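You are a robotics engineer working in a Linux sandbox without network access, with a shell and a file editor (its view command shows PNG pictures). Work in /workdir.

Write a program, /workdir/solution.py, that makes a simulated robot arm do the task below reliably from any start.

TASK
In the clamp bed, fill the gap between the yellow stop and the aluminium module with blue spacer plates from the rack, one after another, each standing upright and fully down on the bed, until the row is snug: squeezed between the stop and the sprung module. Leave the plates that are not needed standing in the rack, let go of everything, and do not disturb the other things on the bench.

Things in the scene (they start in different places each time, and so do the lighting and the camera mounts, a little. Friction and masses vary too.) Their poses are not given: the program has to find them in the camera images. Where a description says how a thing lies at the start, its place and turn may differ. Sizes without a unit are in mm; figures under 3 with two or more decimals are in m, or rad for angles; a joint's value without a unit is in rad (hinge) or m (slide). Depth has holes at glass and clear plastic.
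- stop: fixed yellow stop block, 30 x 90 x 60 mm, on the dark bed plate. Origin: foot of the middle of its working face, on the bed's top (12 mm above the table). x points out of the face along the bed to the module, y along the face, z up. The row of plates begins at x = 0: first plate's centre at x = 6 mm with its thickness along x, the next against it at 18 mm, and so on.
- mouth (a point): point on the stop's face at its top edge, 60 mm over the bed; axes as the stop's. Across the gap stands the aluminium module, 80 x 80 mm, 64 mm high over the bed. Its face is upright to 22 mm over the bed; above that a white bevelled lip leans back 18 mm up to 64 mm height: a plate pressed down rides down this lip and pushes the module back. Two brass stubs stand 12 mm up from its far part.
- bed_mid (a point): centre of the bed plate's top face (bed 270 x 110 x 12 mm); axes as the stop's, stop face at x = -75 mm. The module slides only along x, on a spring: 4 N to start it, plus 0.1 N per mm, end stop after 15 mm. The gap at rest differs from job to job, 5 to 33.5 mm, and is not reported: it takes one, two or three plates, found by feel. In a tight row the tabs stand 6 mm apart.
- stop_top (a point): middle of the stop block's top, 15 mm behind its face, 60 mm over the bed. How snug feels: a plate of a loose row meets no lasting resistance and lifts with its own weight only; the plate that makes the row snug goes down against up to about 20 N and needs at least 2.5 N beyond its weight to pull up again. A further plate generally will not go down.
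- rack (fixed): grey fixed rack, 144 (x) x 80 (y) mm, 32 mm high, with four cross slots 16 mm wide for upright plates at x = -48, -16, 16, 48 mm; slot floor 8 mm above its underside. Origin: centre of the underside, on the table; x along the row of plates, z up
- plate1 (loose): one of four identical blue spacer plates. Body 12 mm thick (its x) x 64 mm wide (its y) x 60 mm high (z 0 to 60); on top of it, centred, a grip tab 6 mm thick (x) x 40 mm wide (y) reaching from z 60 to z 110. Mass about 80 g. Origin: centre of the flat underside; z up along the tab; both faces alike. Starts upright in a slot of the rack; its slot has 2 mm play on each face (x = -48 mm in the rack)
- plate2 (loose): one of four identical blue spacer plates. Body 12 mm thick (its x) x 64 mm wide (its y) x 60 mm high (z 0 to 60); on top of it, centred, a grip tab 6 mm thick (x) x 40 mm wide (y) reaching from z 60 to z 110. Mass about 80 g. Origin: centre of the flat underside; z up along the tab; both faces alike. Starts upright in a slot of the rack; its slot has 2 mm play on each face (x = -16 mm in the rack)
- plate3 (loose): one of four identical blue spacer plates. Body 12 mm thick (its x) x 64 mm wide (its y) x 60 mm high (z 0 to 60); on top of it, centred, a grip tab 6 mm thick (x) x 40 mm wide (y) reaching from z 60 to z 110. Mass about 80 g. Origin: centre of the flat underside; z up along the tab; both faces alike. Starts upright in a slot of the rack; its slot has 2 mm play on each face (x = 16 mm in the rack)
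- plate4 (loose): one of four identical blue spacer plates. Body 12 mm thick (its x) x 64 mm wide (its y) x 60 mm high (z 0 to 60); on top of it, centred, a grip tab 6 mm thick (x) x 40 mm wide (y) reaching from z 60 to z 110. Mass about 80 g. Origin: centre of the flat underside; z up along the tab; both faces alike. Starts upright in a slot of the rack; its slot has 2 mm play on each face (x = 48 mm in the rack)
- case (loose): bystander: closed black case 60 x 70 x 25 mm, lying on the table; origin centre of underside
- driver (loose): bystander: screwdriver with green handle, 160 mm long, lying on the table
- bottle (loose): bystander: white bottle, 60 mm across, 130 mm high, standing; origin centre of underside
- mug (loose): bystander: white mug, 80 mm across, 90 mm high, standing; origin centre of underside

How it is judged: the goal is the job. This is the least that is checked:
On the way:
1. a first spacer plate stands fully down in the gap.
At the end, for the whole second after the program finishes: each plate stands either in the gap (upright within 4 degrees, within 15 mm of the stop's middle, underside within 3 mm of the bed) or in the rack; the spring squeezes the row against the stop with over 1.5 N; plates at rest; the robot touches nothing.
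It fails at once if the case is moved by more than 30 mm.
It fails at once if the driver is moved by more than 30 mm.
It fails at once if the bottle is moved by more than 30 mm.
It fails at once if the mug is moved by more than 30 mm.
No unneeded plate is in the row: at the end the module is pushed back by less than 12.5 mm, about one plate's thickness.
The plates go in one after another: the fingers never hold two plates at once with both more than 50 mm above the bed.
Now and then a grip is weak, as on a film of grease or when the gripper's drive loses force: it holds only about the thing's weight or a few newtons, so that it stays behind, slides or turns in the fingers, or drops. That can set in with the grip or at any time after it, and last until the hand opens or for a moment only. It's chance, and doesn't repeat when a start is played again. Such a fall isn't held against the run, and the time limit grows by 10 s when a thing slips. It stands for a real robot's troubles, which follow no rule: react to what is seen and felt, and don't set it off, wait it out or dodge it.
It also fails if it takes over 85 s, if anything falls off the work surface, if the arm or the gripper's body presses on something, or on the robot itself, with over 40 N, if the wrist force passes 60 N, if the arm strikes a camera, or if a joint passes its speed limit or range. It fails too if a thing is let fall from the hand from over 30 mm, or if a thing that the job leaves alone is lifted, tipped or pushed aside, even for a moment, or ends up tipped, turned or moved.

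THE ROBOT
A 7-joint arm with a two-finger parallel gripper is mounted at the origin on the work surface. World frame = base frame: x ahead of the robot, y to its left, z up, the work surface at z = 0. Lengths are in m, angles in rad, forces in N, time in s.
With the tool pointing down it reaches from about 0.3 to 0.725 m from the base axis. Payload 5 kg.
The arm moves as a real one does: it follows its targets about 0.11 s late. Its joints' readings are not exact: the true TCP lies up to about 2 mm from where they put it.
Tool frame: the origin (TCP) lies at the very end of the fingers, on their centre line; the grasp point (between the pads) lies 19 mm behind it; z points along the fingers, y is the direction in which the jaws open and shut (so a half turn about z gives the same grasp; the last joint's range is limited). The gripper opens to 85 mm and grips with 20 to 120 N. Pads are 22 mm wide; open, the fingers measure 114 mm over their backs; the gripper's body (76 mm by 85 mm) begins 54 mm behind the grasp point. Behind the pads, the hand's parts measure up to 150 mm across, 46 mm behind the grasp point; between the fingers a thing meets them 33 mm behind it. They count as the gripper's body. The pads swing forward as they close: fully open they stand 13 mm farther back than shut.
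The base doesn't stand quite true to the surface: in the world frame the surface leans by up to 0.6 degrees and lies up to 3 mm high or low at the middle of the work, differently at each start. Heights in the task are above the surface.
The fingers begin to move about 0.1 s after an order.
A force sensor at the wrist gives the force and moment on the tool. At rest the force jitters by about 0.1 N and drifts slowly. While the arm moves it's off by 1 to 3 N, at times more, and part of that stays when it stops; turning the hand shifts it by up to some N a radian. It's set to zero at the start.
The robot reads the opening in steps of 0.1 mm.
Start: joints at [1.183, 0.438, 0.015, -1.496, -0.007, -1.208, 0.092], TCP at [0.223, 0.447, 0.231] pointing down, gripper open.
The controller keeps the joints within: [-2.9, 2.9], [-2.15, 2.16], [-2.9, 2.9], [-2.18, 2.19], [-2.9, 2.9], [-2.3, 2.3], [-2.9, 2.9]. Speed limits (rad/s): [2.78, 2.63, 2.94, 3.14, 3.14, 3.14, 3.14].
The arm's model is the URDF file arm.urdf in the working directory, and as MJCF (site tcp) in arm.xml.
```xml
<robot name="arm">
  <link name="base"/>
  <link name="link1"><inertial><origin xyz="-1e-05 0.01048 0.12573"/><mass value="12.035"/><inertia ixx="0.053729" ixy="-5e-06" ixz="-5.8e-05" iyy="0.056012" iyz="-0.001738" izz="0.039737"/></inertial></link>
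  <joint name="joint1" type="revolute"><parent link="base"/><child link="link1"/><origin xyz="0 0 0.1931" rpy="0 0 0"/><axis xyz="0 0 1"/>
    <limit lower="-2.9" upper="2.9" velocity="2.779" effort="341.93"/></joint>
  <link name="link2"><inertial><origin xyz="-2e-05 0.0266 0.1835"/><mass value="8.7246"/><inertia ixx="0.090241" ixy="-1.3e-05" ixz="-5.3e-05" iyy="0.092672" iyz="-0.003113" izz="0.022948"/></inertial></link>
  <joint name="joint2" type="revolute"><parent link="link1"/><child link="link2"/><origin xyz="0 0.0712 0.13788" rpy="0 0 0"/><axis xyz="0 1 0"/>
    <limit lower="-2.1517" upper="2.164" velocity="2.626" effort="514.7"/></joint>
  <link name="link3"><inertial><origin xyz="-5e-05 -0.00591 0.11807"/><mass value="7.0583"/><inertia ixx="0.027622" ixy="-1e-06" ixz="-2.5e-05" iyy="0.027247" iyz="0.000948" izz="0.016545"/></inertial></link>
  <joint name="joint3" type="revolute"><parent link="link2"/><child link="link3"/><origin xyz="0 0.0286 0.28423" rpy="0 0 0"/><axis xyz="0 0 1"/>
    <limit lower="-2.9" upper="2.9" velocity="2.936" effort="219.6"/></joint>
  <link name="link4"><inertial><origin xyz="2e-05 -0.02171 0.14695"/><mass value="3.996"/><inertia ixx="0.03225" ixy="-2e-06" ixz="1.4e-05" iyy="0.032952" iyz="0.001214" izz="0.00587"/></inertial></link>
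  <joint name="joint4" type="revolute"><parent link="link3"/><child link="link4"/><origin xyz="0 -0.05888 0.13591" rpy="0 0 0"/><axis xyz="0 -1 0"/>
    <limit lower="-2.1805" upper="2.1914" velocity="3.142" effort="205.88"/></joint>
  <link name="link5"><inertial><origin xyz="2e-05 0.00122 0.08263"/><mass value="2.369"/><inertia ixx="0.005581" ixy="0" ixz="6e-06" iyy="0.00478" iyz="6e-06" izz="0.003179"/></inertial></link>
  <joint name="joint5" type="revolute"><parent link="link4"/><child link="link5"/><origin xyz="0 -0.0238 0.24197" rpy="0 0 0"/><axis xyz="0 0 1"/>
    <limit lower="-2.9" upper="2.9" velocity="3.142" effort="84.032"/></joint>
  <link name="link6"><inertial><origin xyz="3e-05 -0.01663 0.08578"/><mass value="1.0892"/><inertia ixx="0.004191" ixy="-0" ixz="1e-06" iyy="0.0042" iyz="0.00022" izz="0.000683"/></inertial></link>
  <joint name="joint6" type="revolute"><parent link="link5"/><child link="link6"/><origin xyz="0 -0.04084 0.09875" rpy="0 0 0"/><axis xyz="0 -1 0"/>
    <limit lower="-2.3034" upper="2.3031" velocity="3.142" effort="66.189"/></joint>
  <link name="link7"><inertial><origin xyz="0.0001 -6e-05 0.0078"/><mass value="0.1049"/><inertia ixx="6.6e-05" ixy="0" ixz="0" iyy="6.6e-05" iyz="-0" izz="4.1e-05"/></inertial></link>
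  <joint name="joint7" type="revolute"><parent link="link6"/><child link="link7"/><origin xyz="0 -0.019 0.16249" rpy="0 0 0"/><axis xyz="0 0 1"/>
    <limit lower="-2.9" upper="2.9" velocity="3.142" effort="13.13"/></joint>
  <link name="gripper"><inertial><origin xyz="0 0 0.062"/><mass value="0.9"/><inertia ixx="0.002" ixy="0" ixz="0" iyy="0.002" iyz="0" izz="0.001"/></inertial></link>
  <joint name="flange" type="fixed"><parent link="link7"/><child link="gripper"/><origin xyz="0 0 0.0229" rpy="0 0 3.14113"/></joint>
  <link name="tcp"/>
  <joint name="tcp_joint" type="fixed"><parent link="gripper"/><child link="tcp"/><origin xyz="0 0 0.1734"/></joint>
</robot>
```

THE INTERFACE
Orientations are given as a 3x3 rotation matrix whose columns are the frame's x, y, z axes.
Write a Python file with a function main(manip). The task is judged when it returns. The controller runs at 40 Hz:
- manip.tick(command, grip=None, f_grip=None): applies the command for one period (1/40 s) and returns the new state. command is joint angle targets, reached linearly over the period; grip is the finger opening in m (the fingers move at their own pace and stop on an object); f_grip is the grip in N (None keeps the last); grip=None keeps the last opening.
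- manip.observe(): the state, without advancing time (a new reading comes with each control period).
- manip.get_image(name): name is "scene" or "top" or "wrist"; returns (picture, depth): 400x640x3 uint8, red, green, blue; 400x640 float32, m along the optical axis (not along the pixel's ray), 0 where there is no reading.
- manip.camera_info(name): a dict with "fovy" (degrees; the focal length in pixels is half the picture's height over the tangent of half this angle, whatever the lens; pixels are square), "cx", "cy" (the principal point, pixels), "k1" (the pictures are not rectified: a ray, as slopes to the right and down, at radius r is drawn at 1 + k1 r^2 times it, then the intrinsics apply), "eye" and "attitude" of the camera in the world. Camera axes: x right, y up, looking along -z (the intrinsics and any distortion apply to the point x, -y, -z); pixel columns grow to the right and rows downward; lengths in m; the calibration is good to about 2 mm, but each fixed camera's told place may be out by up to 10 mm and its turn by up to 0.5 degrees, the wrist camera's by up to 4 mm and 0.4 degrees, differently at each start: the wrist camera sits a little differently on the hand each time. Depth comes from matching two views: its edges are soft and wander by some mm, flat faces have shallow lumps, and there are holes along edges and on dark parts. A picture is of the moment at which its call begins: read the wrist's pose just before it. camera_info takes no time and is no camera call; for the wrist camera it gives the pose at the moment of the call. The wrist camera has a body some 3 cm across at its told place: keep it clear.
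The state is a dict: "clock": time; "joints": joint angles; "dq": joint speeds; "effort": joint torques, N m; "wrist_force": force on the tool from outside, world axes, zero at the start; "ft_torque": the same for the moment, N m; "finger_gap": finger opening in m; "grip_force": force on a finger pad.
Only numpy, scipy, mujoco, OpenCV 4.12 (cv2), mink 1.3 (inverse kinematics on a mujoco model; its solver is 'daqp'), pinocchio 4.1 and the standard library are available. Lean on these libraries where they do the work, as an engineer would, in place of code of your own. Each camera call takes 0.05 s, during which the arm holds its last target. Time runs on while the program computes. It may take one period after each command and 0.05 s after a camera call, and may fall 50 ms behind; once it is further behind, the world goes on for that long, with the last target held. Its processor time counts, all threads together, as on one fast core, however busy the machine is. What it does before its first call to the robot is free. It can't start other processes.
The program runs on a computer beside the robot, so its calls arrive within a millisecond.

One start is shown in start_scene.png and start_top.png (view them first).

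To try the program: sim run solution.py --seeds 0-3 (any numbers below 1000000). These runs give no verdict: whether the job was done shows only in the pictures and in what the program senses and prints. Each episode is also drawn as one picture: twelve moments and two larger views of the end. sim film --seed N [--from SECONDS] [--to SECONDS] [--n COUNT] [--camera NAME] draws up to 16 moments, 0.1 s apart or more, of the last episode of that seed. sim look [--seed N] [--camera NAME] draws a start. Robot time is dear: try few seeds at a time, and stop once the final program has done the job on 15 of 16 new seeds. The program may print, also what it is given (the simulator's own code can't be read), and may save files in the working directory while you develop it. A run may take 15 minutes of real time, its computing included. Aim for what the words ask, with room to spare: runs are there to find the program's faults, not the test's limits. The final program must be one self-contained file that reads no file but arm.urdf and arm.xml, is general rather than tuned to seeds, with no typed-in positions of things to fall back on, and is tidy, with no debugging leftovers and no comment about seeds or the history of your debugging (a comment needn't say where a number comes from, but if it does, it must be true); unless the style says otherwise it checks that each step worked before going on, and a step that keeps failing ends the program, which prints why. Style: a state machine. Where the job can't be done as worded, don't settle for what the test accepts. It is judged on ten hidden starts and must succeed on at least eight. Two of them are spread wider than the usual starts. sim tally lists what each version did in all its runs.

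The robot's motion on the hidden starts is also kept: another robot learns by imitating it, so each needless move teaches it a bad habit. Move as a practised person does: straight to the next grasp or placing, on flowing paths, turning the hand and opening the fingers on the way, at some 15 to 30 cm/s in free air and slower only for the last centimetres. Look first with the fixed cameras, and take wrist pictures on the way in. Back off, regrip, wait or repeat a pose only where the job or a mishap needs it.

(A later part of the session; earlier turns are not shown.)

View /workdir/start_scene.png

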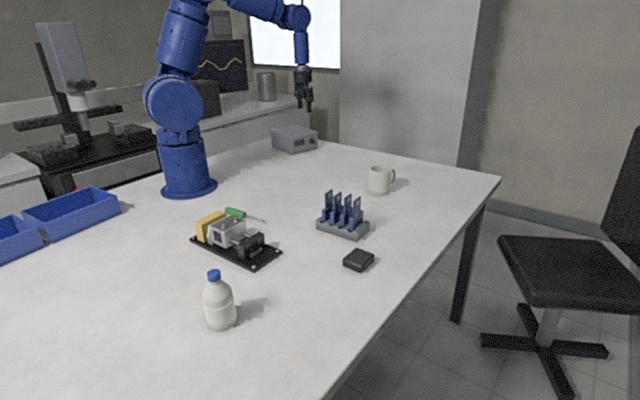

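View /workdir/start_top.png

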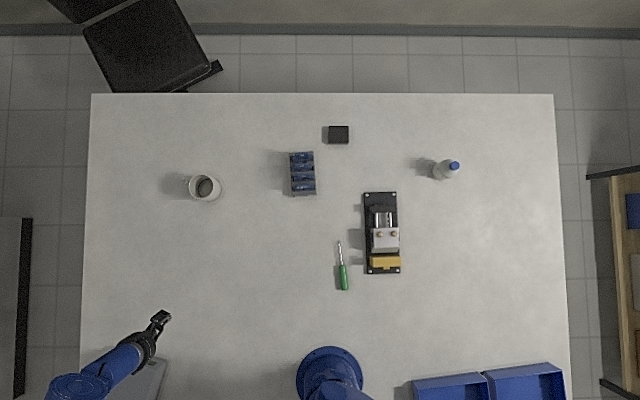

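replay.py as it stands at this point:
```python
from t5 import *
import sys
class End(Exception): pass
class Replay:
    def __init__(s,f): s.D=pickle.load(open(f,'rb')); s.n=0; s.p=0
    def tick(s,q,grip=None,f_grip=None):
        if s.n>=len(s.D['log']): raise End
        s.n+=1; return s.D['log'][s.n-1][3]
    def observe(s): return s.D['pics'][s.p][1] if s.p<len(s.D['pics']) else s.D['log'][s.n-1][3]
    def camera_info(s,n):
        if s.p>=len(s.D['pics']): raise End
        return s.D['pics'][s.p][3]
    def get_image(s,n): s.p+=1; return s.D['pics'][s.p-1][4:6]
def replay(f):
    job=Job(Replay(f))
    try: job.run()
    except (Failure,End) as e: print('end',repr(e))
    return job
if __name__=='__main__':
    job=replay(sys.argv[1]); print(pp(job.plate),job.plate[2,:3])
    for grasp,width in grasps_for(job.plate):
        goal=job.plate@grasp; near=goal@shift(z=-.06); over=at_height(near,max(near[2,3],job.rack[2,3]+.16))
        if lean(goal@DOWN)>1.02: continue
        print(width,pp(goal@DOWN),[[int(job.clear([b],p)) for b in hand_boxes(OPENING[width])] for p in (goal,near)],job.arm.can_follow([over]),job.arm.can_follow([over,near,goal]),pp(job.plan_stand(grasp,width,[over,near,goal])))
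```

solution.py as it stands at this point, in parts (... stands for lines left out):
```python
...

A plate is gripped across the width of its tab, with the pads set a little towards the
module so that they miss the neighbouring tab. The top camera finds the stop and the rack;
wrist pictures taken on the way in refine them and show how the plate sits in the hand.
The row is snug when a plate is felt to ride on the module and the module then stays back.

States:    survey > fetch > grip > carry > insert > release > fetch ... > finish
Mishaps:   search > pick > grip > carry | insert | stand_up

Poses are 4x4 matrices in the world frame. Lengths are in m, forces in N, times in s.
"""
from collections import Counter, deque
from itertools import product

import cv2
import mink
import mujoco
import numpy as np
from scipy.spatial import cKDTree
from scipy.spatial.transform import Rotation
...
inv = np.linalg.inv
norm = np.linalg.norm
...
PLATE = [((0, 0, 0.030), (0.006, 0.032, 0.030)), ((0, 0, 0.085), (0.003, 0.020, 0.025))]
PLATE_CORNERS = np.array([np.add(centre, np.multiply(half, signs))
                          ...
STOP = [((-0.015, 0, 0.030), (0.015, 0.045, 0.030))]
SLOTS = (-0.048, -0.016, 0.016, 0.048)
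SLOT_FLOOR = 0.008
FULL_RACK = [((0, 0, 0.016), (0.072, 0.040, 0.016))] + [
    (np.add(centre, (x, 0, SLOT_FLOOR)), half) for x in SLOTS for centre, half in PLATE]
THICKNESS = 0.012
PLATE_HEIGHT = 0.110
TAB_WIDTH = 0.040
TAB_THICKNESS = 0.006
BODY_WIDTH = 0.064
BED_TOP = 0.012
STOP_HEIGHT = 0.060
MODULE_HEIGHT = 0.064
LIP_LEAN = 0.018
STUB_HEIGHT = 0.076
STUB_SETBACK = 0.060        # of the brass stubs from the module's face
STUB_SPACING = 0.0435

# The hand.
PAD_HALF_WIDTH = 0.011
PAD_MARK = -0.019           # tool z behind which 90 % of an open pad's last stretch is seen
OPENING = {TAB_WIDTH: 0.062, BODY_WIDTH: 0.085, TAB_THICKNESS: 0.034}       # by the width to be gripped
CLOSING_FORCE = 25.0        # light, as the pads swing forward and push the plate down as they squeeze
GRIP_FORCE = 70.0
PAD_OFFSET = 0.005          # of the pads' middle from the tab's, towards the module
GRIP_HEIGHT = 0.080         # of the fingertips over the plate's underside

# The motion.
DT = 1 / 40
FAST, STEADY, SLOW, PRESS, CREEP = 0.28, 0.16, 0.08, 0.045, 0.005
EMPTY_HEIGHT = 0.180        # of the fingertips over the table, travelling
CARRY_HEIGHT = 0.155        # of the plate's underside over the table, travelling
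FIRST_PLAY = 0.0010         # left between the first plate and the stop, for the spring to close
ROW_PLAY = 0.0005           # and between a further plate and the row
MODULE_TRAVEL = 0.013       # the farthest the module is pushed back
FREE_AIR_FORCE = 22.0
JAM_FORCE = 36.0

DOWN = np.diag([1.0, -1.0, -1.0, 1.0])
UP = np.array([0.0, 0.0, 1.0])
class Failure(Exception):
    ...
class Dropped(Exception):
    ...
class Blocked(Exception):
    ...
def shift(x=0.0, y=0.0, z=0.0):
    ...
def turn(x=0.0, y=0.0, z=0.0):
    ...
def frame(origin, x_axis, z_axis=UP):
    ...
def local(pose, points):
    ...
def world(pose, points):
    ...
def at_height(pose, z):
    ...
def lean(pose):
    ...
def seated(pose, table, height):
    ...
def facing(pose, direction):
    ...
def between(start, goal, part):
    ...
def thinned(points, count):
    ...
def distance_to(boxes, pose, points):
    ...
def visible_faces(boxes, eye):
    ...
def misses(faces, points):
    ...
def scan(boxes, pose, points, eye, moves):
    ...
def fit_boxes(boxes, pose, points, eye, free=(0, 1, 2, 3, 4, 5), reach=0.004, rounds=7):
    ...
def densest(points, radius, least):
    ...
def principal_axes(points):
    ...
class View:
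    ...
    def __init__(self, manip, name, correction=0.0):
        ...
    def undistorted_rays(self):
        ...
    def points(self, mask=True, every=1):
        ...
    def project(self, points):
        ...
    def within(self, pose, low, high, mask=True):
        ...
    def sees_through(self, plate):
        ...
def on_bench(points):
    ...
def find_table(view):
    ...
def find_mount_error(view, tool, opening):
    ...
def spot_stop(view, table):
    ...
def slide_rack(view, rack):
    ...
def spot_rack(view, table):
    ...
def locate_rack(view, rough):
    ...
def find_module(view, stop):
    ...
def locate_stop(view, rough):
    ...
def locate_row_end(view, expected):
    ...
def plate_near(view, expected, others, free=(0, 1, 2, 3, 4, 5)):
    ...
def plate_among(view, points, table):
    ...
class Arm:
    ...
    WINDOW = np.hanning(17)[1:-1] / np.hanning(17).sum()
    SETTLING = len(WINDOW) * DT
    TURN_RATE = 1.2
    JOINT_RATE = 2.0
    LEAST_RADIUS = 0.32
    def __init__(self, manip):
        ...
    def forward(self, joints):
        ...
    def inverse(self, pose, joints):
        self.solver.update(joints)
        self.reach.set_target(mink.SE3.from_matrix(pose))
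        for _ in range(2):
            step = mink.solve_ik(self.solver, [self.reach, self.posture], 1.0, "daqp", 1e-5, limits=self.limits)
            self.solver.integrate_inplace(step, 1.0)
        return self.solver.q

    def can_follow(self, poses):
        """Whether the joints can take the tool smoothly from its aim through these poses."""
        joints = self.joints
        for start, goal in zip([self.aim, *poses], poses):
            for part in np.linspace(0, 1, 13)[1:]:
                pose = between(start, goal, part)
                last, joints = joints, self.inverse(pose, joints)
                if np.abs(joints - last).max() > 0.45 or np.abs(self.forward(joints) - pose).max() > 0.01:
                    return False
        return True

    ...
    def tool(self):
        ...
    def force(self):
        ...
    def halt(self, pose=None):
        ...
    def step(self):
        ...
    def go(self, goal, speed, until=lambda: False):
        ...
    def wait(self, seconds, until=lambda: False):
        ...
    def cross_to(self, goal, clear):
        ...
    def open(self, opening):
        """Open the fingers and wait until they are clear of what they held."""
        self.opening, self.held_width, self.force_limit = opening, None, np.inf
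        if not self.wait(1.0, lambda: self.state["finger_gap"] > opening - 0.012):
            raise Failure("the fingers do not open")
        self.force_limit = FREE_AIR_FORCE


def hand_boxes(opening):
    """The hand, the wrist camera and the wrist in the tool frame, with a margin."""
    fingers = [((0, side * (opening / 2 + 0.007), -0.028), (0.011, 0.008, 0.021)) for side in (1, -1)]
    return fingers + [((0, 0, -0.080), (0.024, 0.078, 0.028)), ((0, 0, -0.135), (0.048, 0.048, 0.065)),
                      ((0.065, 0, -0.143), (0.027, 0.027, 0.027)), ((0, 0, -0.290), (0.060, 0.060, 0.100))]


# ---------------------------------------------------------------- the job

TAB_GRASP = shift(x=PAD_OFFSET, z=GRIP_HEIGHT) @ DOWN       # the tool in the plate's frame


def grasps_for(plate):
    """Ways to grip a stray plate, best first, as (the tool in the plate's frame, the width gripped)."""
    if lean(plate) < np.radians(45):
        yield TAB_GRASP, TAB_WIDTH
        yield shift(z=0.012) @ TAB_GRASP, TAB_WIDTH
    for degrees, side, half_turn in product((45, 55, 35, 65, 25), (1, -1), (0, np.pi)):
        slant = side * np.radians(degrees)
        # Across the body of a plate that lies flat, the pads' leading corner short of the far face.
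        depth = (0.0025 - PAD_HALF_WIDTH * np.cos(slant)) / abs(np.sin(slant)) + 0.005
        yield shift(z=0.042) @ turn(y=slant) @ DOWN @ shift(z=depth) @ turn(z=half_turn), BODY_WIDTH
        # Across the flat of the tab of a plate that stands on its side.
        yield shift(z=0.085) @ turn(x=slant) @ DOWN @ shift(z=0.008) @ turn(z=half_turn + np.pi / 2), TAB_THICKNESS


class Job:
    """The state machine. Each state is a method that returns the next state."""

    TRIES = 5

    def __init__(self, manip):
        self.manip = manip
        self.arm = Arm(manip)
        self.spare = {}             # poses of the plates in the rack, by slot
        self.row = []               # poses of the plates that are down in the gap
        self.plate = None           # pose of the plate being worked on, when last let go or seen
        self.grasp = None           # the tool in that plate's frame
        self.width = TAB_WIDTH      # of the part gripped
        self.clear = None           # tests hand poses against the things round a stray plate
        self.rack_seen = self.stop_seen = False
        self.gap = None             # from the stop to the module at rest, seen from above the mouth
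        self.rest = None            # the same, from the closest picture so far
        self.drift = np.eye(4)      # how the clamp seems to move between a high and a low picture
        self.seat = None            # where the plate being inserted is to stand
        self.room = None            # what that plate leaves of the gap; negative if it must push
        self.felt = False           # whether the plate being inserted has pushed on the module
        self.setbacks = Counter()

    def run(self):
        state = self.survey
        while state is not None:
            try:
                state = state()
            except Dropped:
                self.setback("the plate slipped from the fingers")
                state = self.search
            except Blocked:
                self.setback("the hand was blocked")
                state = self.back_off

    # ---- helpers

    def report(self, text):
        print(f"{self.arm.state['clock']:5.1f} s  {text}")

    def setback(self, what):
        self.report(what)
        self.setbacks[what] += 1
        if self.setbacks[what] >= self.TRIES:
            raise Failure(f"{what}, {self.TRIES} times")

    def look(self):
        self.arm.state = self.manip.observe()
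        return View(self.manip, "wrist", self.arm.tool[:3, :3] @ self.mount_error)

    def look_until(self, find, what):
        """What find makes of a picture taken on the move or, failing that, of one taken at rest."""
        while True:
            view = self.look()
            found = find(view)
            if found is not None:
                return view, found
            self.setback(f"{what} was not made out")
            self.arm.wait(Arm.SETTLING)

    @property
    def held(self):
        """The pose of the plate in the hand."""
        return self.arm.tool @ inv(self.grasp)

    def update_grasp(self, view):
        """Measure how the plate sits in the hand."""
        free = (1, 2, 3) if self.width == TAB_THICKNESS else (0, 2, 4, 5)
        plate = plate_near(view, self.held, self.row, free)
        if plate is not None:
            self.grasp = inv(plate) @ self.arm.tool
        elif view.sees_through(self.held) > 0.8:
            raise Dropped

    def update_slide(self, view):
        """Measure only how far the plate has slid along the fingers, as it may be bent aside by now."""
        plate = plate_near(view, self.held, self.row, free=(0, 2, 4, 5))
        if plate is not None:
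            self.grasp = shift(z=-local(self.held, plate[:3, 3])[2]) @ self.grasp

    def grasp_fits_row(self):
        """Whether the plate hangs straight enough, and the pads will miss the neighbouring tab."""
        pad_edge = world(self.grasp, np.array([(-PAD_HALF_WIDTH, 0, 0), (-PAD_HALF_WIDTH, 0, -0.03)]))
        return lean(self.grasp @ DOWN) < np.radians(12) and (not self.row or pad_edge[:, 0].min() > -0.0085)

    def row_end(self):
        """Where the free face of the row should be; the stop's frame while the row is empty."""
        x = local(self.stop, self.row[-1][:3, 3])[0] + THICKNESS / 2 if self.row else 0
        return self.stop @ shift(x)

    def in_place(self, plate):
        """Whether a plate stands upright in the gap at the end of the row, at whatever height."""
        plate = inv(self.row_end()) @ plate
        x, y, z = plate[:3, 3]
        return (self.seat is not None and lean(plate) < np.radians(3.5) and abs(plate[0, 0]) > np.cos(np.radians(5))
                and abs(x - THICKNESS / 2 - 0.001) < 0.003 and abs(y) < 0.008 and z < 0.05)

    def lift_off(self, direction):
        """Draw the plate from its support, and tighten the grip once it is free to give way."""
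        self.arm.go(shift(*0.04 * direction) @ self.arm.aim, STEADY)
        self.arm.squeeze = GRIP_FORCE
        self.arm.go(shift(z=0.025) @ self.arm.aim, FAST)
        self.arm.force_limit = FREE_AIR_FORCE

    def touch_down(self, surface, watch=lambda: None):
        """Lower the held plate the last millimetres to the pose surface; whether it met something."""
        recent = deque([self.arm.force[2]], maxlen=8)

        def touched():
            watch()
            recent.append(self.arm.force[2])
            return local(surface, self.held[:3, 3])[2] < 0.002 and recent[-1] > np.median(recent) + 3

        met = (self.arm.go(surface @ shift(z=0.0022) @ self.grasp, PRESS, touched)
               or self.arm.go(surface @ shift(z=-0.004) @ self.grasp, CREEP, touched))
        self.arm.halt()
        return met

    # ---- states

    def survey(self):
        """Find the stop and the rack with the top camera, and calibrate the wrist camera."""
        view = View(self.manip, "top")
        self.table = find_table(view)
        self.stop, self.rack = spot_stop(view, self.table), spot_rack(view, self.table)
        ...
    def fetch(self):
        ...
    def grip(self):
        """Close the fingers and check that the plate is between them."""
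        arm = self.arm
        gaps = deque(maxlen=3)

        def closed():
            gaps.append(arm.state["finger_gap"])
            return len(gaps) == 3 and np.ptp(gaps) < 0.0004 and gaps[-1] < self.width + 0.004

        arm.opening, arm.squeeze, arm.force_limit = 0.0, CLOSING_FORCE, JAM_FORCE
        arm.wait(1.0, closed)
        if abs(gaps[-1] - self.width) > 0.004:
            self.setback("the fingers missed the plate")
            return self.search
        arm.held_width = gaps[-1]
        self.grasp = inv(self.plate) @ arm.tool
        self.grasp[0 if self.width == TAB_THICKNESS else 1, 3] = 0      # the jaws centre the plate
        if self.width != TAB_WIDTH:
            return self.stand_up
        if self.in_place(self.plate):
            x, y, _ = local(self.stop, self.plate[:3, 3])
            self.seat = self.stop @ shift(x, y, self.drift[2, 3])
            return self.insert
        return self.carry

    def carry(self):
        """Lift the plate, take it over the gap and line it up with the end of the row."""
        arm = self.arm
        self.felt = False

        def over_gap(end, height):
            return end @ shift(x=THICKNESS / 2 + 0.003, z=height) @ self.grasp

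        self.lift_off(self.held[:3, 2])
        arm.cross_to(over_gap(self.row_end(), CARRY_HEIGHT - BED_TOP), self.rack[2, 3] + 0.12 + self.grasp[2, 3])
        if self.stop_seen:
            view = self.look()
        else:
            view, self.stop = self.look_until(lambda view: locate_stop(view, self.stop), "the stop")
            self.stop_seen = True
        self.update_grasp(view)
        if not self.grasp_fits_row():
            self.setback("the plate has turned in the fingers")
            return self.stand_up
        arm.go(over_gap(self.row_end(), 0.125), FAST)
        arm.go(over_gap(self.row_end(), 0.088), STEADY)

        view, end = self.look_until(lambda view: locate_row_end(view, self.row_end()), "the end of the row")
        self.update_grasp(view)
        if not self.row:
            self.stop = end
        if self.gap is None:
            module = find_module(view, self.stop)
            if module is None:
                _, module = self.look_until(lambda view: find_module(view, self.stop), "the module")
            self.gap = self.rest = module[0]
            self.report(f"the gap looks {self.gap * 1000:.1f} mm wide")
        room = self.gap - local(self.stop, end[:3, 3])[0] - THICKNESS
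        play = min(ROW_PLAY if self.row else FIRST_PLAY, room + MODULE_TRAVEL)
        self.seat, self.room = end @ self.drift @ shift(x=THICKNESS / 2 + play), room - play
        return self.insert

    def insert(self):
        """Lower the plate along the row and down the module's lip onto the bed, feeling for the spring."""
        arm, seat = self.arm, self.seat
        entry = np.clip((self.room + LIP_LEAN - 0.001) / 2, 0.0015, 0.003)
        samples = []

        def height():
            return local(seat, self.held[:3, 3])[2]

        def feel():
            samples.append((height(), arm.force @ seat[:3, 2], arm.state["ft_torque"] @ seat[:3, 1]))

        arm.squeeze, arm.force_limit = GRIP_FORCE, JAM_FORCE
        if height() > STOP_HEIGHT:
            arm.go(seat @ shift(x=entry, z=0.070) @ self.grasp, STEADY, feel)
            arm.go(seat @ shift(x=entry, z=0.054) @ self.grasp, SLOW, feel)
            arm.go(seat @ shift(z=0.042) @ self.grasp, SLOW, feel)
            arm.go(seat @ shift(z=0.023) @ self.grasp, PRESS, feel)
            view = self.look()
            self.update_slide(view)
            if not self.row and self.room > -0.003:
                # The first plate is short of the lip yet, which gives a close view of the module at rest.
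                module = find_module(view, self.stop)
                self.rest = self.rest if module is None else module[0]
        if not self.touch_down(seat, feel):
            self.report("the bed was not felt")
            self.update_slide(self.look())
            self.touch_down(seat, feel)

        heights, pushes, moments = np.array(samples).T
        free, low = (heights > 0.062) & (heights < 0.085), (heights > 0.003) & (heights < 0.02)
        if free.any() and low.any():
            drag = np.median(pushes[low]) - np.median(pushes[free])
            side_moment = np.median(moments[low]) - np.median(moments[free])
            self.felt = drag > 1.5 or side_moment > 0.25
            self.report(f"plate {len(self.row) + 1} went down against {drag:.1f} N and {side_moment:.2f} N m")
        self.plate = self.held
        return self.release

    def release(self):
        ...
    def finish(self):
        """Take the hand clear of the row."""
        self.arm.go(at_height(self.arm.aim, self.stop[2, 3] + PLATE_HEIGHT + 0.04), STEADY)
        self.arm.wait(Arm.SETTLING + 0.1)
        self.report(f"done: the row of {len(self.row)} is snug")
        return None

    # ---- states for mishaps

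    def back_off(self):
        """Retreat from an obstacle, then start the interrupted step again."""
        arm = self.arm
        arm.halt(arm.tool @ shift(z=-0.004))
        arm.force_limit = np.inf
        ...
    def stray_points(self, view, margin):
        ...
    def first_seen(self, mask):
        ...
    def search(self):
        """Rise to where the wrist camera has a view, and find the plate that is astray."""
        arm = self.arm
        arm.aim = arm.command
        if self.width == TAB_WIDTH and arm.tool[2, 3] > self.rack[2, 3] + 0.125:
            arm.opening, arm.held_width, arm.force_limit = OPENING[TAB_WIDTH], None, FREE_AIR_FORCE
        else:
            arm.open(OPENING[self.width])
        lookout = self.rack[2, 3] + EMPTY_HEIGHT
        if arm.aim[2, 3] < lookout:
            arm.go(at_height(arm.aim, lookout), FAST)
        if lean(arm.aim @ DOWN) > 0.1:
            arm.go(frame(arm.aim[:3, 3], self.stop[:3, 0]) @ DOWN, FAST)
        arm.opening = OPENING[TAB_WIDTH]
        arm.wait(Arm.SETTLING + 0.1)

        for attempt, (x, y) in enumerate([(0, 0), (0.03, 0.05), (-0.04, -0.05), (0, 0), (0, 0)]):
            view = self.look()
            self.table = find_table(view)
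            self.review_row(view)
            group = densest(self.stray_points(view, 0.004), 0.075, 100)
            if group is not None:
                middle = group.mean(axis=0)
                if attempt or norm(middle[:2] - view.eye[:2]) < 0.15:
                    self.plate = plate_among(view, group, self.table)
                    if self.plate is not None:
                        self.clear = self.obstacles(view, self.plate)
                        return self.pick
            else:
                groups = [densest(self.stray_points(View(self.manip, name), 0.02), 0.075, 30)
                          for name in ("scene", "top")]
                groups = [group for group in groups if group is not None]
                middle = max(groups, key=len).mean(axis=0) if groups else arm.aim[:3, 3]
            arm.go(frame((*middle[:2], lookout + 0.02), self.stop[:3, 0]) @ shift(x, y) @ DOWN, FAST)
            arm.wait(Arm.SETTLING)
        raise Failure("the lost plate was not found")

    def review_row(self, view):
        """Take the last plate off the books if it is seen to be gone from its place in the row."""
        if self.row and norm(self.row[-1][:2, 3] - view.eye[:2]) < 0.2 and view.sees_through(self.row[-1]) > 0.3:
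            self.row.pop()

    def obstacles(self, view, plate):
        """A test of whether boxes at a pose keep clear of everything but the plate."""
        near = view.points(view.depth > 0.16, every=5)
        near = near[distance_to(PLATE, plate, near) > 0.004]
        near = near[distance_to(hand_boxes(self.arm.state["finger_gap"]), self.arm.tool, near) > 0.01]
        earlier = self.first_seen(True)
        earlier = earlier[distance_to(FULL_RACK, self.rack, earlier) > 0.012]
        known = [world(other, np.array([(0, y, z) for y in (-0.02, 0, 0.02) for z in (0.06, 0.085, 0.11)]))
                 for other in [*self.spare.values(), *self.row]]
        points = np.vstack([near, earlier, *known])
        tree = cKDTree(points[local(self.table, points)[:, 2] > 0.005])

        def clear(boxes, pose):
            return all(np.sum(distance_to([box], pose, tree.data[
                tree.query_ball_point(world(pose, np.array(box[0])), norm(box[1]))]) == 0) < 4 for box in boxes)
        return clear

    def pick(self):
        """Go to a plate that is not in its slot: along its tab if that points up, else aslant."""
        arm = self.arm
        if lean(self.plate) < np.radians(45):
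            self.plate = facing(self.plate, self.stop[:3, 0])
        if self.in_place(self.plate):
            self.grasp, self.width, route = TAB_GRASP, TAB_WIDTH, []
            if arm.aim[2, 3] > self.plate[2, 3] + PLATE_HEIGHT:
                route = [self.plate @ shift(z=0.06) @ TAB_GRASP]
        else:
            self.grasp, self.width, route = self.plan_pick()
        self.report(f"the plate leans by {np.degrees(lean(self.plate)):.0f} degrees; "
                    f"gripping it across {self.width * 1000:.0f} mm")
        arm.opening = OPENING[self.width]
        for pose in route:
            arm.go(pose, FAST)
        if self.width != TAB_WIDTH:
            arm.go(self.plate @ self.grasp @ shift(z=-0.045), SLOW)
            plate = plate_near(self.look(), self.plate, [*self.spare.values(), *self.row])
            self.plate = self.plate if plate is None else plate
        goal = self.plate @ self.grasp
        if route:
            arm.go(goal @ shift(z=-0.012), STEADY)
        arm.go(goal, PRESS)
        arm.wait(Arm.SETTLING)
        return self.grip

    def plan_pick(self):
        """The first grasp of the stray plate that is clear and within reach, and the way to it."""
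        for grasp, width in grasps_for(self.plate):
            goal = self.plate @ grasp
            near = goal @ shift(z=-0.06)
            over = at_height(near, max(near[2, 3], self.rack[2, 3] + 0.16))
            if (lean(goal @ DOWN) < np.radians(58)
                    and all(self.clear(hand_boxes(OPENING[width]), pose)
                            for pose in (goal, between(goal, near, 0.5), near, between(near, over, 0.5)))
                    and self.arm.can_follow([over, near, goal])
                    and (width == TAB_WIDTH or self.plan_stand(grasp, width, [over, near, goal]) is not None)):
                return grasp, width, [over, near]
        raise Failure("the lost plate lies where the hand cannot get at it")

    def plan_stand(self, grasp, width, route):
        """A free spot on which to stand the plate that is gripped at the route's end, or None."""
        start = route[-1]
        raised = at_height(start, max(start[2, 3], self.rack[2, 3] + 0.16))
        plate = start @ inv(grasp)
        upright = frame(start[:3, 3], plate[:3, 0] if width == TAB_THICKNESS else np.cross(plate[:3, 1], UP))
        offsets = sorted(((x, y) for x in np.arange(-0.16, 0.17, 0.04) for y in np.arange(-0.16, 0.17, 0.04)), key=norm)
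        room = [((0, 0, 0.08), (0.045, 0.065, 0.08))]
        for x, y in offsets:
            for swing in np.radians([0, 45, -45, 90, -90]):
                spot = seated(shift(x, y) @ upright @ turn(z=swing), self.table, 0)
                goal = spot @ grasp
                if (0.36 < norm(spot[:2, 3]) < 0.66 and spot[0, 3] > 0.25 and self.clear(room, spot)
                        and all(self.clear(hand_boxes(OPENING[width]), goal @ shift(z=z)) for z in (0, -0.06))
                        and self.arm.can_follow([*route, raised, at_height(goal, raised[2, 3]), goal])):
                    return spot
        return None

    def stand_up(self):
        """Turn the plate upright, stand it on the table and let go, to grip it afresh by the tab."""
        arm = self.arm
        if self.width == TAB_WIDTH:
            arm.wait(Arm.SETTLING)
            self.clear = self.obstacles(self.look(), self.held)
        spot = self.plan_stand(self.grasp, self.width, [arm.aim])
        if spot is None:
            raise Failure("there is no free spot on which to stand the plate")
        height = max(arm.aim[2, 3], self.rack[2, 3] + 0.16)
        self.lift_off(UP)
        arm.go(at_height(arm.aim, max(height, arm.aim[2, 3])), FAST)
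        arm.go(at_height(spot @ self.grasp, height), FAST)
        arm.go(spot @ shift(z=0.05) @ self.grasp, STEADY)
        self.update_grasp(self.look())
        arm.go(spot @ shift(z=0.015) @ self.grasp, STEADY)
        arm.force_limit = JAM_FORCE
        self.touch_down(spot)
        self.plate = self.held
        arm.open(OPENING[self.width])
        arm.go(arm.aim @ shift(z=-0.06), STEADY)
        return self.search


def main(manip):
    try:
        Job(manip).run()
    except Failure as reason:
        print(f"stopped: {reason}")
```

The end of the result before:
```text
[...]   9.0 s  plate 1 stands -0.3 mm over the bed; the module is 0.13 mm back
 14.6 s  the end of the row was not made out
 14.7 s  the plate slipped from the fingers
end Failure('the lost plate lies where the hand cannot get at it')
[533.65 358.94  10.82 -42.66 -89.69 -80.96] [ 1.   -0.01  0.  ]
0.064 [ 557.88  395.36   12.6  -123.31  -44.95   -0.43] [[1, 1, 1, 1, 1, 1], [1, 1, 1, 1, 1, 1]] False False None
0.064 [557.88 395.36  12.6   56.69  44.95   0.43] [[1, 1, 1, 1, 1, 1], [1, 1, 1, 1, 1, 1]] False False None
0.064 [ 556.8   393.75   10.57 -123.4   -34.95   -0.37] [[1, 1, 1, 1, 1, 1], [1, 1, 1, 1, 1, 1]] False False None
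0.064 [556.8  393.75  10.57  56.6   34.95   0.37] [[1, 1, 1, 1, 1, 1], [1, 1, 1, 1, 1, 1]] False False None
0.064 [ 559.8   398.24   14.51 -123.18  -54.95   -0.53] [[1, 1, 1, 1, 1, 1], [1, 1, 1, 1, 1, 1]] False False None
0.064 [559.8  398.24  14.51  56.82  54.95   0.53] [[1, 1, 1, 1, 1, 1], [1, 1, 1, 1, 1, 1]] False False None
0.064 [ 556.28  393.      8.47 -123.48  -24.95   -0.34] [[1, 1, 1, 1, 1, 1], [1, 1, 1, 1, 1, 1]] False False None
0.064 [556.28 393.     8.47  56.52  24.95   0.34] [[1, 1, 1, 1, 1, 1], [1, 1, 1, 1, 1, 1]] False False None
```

```bash
cd /workdir; python - <<'E'
s=open('solution.py').read()
def R(a,b,n=1):
    global s
    assert s.count(a)>=1,a
    s=s.replace(a,b)
def B(start,end,new):
    global s
    a=s.index(start); b=s.index(end,a); s=s[:a]+new+s[b:]
B('    def can_follow','    @property\n    def tool','''    def rehearse(self, poses, joints=None):
        """The joints after taking the tool from joints through the poses; None if they cannot do it."""
        joints = self.joints if joints is None else joints
        for goal in poses:
            start = self.forward(joints)
            for part in np.linspace(0, 1, 11)[1:]:
                pose = between(start, goal, part)
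                last, joints = joints, self.inverse(pose, joints)
                if np.abs(joints - last).max() > 0.5 or np.abs(self.forward(joints) - pose).max() > 0.01:
                    return None
        return joints

''')
R('''def hand_boxes''','''def within_reach(tool):
    """A quick test: whether the wrist's centre is at a workable distance from the shoulder."""
    return 0.40 < norm(world(tool, np.array([0, 0, -0.359])) - (0, 0, 0.331)) < 0.755


def hand_boxes''')
B('def grasps_for','class Job:','''def slanted_grasp(plate, degrees):
    """(The tool in a fallen plate's frame, the width gripped), from above at this angle to the tab."""
    if abs(plate[2, 0]) > abs(plate[2, 1]):
        # It lies flat: across the body, with the pads' leading corner short of the lower face.
        slant = np.radians(degrees) * np.sign(plate[2, 0])
        depth = (0.0025 - PAD_HALF_WIDTH * np.cos(slant)) / abs(np.sin(slant)) + BODY_SETBACK
        return shift(z=0.042) @ turn(y=slant) @ DOWN @ shift(z=depth), BODY_WIDTH
    # It stands on its side: across the flat of the tab.
    slant = -np.radians(degrees) * np.sign(plate[2, 1])
    return shift(z=0.085) @ turn(x=slant) @ DOWN @ shift(z=0.008) @ turn(z=np.pi / 2), TAB_THICKNESS


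def ways_to_recover(plate):
    """For a stray plate, best first: (the tool in its frame, the width gripped, what comes next).

    It is carried to the gap if its tab points up; else it is stood up; failing that it is
    first moved as it lies to a better place.
    """
    if lean(plate) < np.radians(45):
        yield TAB_GRASP, TAB_WIDTH, "carry"
        yield shift(z=0.012) @ TAB_GRASP, TAB_WIDTH, "carry"
    for purpose, slants in (("stand", (45, 55, 35, 25)), ("move", (90, 70, 110, 125, 50))):
        for degrees in slants:
            grasp, width = slanted_grasp(plate, degrees)
            yield grasp, width, purpose
            yield grasp @ turn(z=np.pi), width, purpose


def resting_poses(plate, width, upright):
    """Poses on a level table at z = 0 near the plate, nearest first: upright, or lying as it does."""
    x_axis, y_axis = plate[:3, 0], plate[:3, 1]
    if upright:
        rest = frame((0, 0, 0), x_axis if width == TAB_THICKNESS else np.cross(y_axis, UP))
    elif width == BODY_WIDTH:
        rest = frame((0, 0, THICKNESS / 2), UP * np.sign(x_axis[2]), plate[:3, 2] * (1, 1, 0))
    else:
        rest = frame((0, 0, BODY_WIDTH / 2), x_axis * (1, 1, 0), plate[:3, 2] * (1, 1, 0))
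    steps = np.arange(-0.24, 0.25, 0.04)
    for offset in sorted(product(steps, steps), key=norm):
        place = plate[:2, 3] + offset
        if place[0] > 0.25 and 0.38 < norm(place) < (0.66 if upright else 0.56):
            for swing in np.radians([0, 45, -45, 90, -90, 135, -135]):
                yield shift(*place) @ turn(z=swing) @ rest


''')
R('''CLOSING_FORCE =''','''BODY_SETBACK = 0.006        # of the fingertips from the TCP when they grip a plate's body
CLOSING_FORCE =''')
R('''        if plate is not None:
            self.grasp = inv(plate) @ self.arm.tool
        elif view.sees_through(self.held) > 0.8:
            raise Dropped
''','''        if plate is None and view.sees_through(self.held) > 0.3:
            points = view.within(self.arm.tool, (-0.11, -0.035, -0.05), (0.11, 0.035, 0.1), view.blue)
            plate = plate_among(view, points, self.table) if len(points) > 300 else None
            plate = plate if plate is None else facing(plate, self.held[:3, 0])
        if plate is not None:
            self.grasp = inv(plate) @ self.arm.tool
''')
B('    def touch_down(','    # ---- states\n','''    def touch_down(self, goal, up, doubt, watch=lambda: None):
        """Lower the held plate to the pose goal, creeping from doubt above it; whether it was felt to land."""
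        pushes = []

        def landed():
            watch()
            height = (self.held[:3, 3] - goal[:3, 3]) @ up
            if height < 0.018:
                pushes.append(self.arm.force @ up)
            return height < doubt + 0.006 and pushes[-1] > np.median(pushes) + 3.5

        self.arm.force_limit = JAM_FORCE
        felt = (self.arm.go(shift(*doubt * up) @ goal @ self.grasp, PRESS, landed)
                or self.arm.go(shift(*-(doubt + 0.002) * up) @ goal @ self.grasp, CREEP, landed))
        self.arm.halt()
        return felt

''')
R('self.touch_down(seat, feel)','self.touch_down(seat, seat[:3, 2], 0.002, feel)')
R('''            self.setback("the plate has turned in the fingers")
            return self.stand_up
''','''            self.setback("the plate has turned in the fingers")
            self.spot = None
            return self.set_down
''')
R('self.stand_up','self.set_down')
R('carry | insert | stand_up','carry | insert | set_down')
R('''        self.clear = None  ''','''        self.spot = None            # where a stray plate is to be set down
        self.clear = None  ''')
B('    def review_row','    def obstacles','''    def review_row(self, view):
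        """Take the last plate off the books if its tab is seen to be gone from its place in the row."""
        if not self.row:
            return
        plate = self.row[-1]
        rows, columns, _ = view.project(world(plate, np.array([(0, y, PLATE_HEIGHT) for y in (-0.02, 0, 0.02)])))
        if norm(plate[:2, 3] - view.eye[:2]) < 0.16 and view.depth[rows, columns].min() > 0.17:
            top = view.within(plate, (-0.004, -0.05, PLATE_HEIGHT - 0.003), (0.004, 0.05, PLATE_HEIGHT + 0.003))
            if len(top) < 30 or abs(local(self.stop, top)[:, 1].mean()) > 0.009:
                self.report("a plate of the row has been knocked out of place")
                self.row.pop()

''')
R('''            group = densest(self.stray_points(view, 0.004), 0.075, 100)
''','''            strays = self.stray_points(view, 0.004)
            in_gap = strays[distance_to(GAP, self.stop, strays) == 0]
            group = densest(in_gap if len(in_gap) > 0.3 * len(strays) else strays, 0.075, 100)
''')
R('SLOTS = (','GAP = [((0.04, 0, 0.065), (0.05, 0.08, 0.065))]             # with room for a plate that leans in it\nSLOTS = (')
B('    def pick(self)','def main(manip)','''    def pick(self):
        """Go to a plate that is not in its slot."""
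        arm = self.arm
        if lean(self.plate) < np.radians(45):
            self.plate = facing(self.plate, self.stop[:3, 0])
        if self.in_place(self.plate):
            self.grasp, self.width, route = TAB_GRASP, TAB_WIDTH, []
            if arm.aim[2, 3] > self.plate[2, 3] + PLATE_HEIGHT:
                route = [self.plate @ shift(z=0.06) @ TAB_GRASP]
        else:
            self.grasp, self.width, route, self.spot = self.plan_pick()
        self.report(f"the plate leans by {np.degrees(lean(self.plate)):.0f} degrees; "
                    f"gripping it across {self.width * 1000:.0f} mm")
        arm.opening = OPENING[self.width]
        if route:
            for pose in route:
                arm.go(pose, FAST)
            arm.go(self.plate @ self.grasp @ shift(z=-0.045), SLOW)
            view = self.look()
            plate = plate_near(view, self.plate, [*self.spare.values(), *self.row])
            if plate is None and view.sees_through(self.plate) > 0.3:
                self.setback("the plate has moved")
                return self.search
            self.plate = self.plate if plate is None else plate
            arm.go(self.plate @ self.grasp @ shift(z=-0.010), STEADY)
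        arm.go(self.plate @ self.grasp, PRESS)
        arm.wait(Arm.SETTLING)
        return self.grip

    def plan_pick(self):
        """The first workable way to recover the stray plate: grasp, width, route and spot to set it down."""
        for grasp, width, purpose in ways_to_recover(self.plate):
            goal = self.plate @ grasp
            near = goal @ shift(z=-0.06)
            over = self.raised(near)
            if lean(goal @ DOWN) > np.radians(58) or not all(
                    self.clear(hand_boxes(OPENING[width]), pose)
                    for pose in (goal, between(goal, near, 0.5), near, between(near, over, 0.5))):
                continue
            joints = self.arm.rehearse([over, near, goal, self.raised(goal)])
            if joints is None:
                continue
            if purpose == "carry":
                return grasp, width, [over, near], None
            spot = self.plan_spot(self.plate, grasp, width, joints, purpose == "stand")
            if spot is not None:
                return grasp, width, [over, near], spot
        raise Failure("the lost plate lies where the hand cannot get at it")

    def raised(self, tool):
        return at_height(tool, max(tool[2, 3], self.rack[2, 3] + TURNING_HEIGHT))

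    def plan_spot(self, plate, grasp, width, joints, upright):
        """A free pose on the table, reachable from joints, in which the plate can be gripped afresh; or None."""
        room = [((0, 0, 0.06), (0.045, 0.06, 0.085))]
        rehearsals = 0
        for rest in resting_poses(plate, width, upright):
            spot = self.table @ rest
            hands = [spot @ grasp, spot @ (TAB_GRASP if upright else slanted_grasp(spot, 45)[0])]
            if (all(within_reach(hand) and within_reach(self.raised(hand @ shift(z=-0.06))) for hand in hands)
                    and self.clear(room, spot)
                    and all(self.clear(hand_boxes(OPENING[width]), hand @ shift(z=z))
                            for hand in hands for z in (0, -0.06))):
                if self.arm.rehearse([self.raised(hands[0]), hands[0]], joints) is not None:
                    return spot
                rehearsals += 1
                if rehearsals > 20:
                    break
        return None

    def set_down(self):
        """Put the plate on its spot on the table and let go, to grip it afresh."""
        arm = self.arm
        if self.spot is None:
            arm.wait(Arm.SETTLING)
            view = self.look()
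            self.table = find_table(view)
            self.clear = self.obstacles(view, self.held)
            self.spot = self.plan_spot(self.held, self.grasp, self.width, arm.joints, upright=True)
            if self.spot is None:
                raise Failure("there is no free spot on which to stand the plate")
        else:
            self.lift_off(UP)
        arm.go(self.raised(arm.aim), FAST)
        arm.go(self.raised(self.spot @ self.grasp), FAST)
        arm.go(shift(z=0.04) @ self.spot @ self.grasp, STEADY)
        view = self.look()
        self.update_grasp(view)
        spot = shift(z=local(self.table, self.spot[:3, 3])[2] - local(find_table(view), self.spot[:3, 3])[2]) @ self.spot
        arm.go(shift(z=0.02) @ spot @ self.grasp, SLOW)
        self.touch_down(spot, UP, 0.004)
        self.plate = self.held
        arm.open(OPENING[self.width])
        arm.go(arm.aim @ shift(z=-0.06), STEADY)
        if lean(spot) < np.radians(45):
            arm.go(self.raised(arm.aim), FAST)
            arm.go(at_height(facing(spot, self.stop[:3, 0]) @ TAB_GRASP, spot[2, 3] + EMPTY_HEIGHT), FAST)
        return self.search


''')
R('''FIRST_PLAY =''','''TURNING_HEIGHT = 0.170      # of the fingertips over the table while a stray plate is turned
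FIRST_PLAY =''')
R('''            return self.carry if self.width == TAB_WIDTH else self.set_down''','''            return self.carry if self.spot is None else self.set_down''')
R('''        if self.width != TAB_WIDTH:
            return self.set_down''','''        if self.spot is not None:
            return self.set_down''')
R('''        self.plate = self.held
        arm.open(OPENING[self.width])''','''        self.plate = self.held
        arm.open(OPENING[self.width])''')
R('''        arm = self.arm
        arm.aim = arm.command
''','''        arm = self.arm
        arm.aim, self.spot = arm.command, None
''')
R('''            self.spot = None
            return self.set_down
''','''            return self.set_down
''')
open('solution.py','w').write(s)
E
sed -i 's/stand_up/set_down/' devtail.py
cat > t7.py <<'E'
from replay import *
job=replay('data/flat0.pk')
base=job.plate.copy(); view_clear=job.clear; import time
t=time.process_time(); g,w,r,sp=job.plan_pick(); print(w,pp(job.plate@g@DOWN),pp(sp),sp[:3,2],time.process_time()-t)
rng=np.random.default_rng(0); from collections import Counter; C=Counter()
for n in range(80):
    xy=np.array([rng.uniform(.38,.66),rng.uniform(-.35,.38)]); edge=n%2
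    p=job.table@shift(*xy,.032 if edge else .006)@turn(z=rng.uniform(-np.pi,np.pi))@(turn(x=np.pi/2) if edge else turn(y=np.pi/2))@shift(z=-.05)
    if not job.clear([((0,0,.055),(.008,.035,.058))],p): continue
    job.plate=p; t=time.process_time()
    try:
        g,w,r,sp=job.plan_pick(); res='stand' if sp[2,2]>.9 else 'move'
    except Failure: res='FAIL'
    C[res,edge]+=1; dt=time.process_time()-t
    if res=='FAIL' or dt>.5: print(res,edge,xy,round(norm(xy),2),p[:3,2],round(dt,2))
print(C)
E
OMP_NUM_THREADS=1 python t7.py
```

```text
  6.4 s  the gap looks 31.7 mm wide
  8.8 s  plate 1 went down against -0.6 N and -0.00 N m
  9.0 s  plate 1 stands -0.3 mm over the bed; the module is 0.13 mm back
 14.6 s  the end of the row was not made out
 14.7 s  the plate slipped from the fingers
 16.1 s  the plate leans by 90 degrees; gripping it across 64 mm
end End()
0.064 [ 556.88  393.95    2.36 -123.62    0.05   -0.31] [413.67 358.89  10.73 -69.23 -89.48  35.61] [-0.83  0.55  0.01] 0.19187314899999963
move 0 [ 0.55 -0.07] 0.56 [-1.    0.02  0.  ] 0.51
FAIL 1 [ 0.64 -0.27] 0.69 [ 0.99 -0.13 -0.  ] 0.09
FAIL 1 [0.62 0.37] 0.72 [0.27 0.96 0.01] 0.02
Counter({('move', 1): 15, ('stand', 1): 14, ('stand', 0): 13, ('move', 0): 10, ('FAIL', 1): 2})
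```

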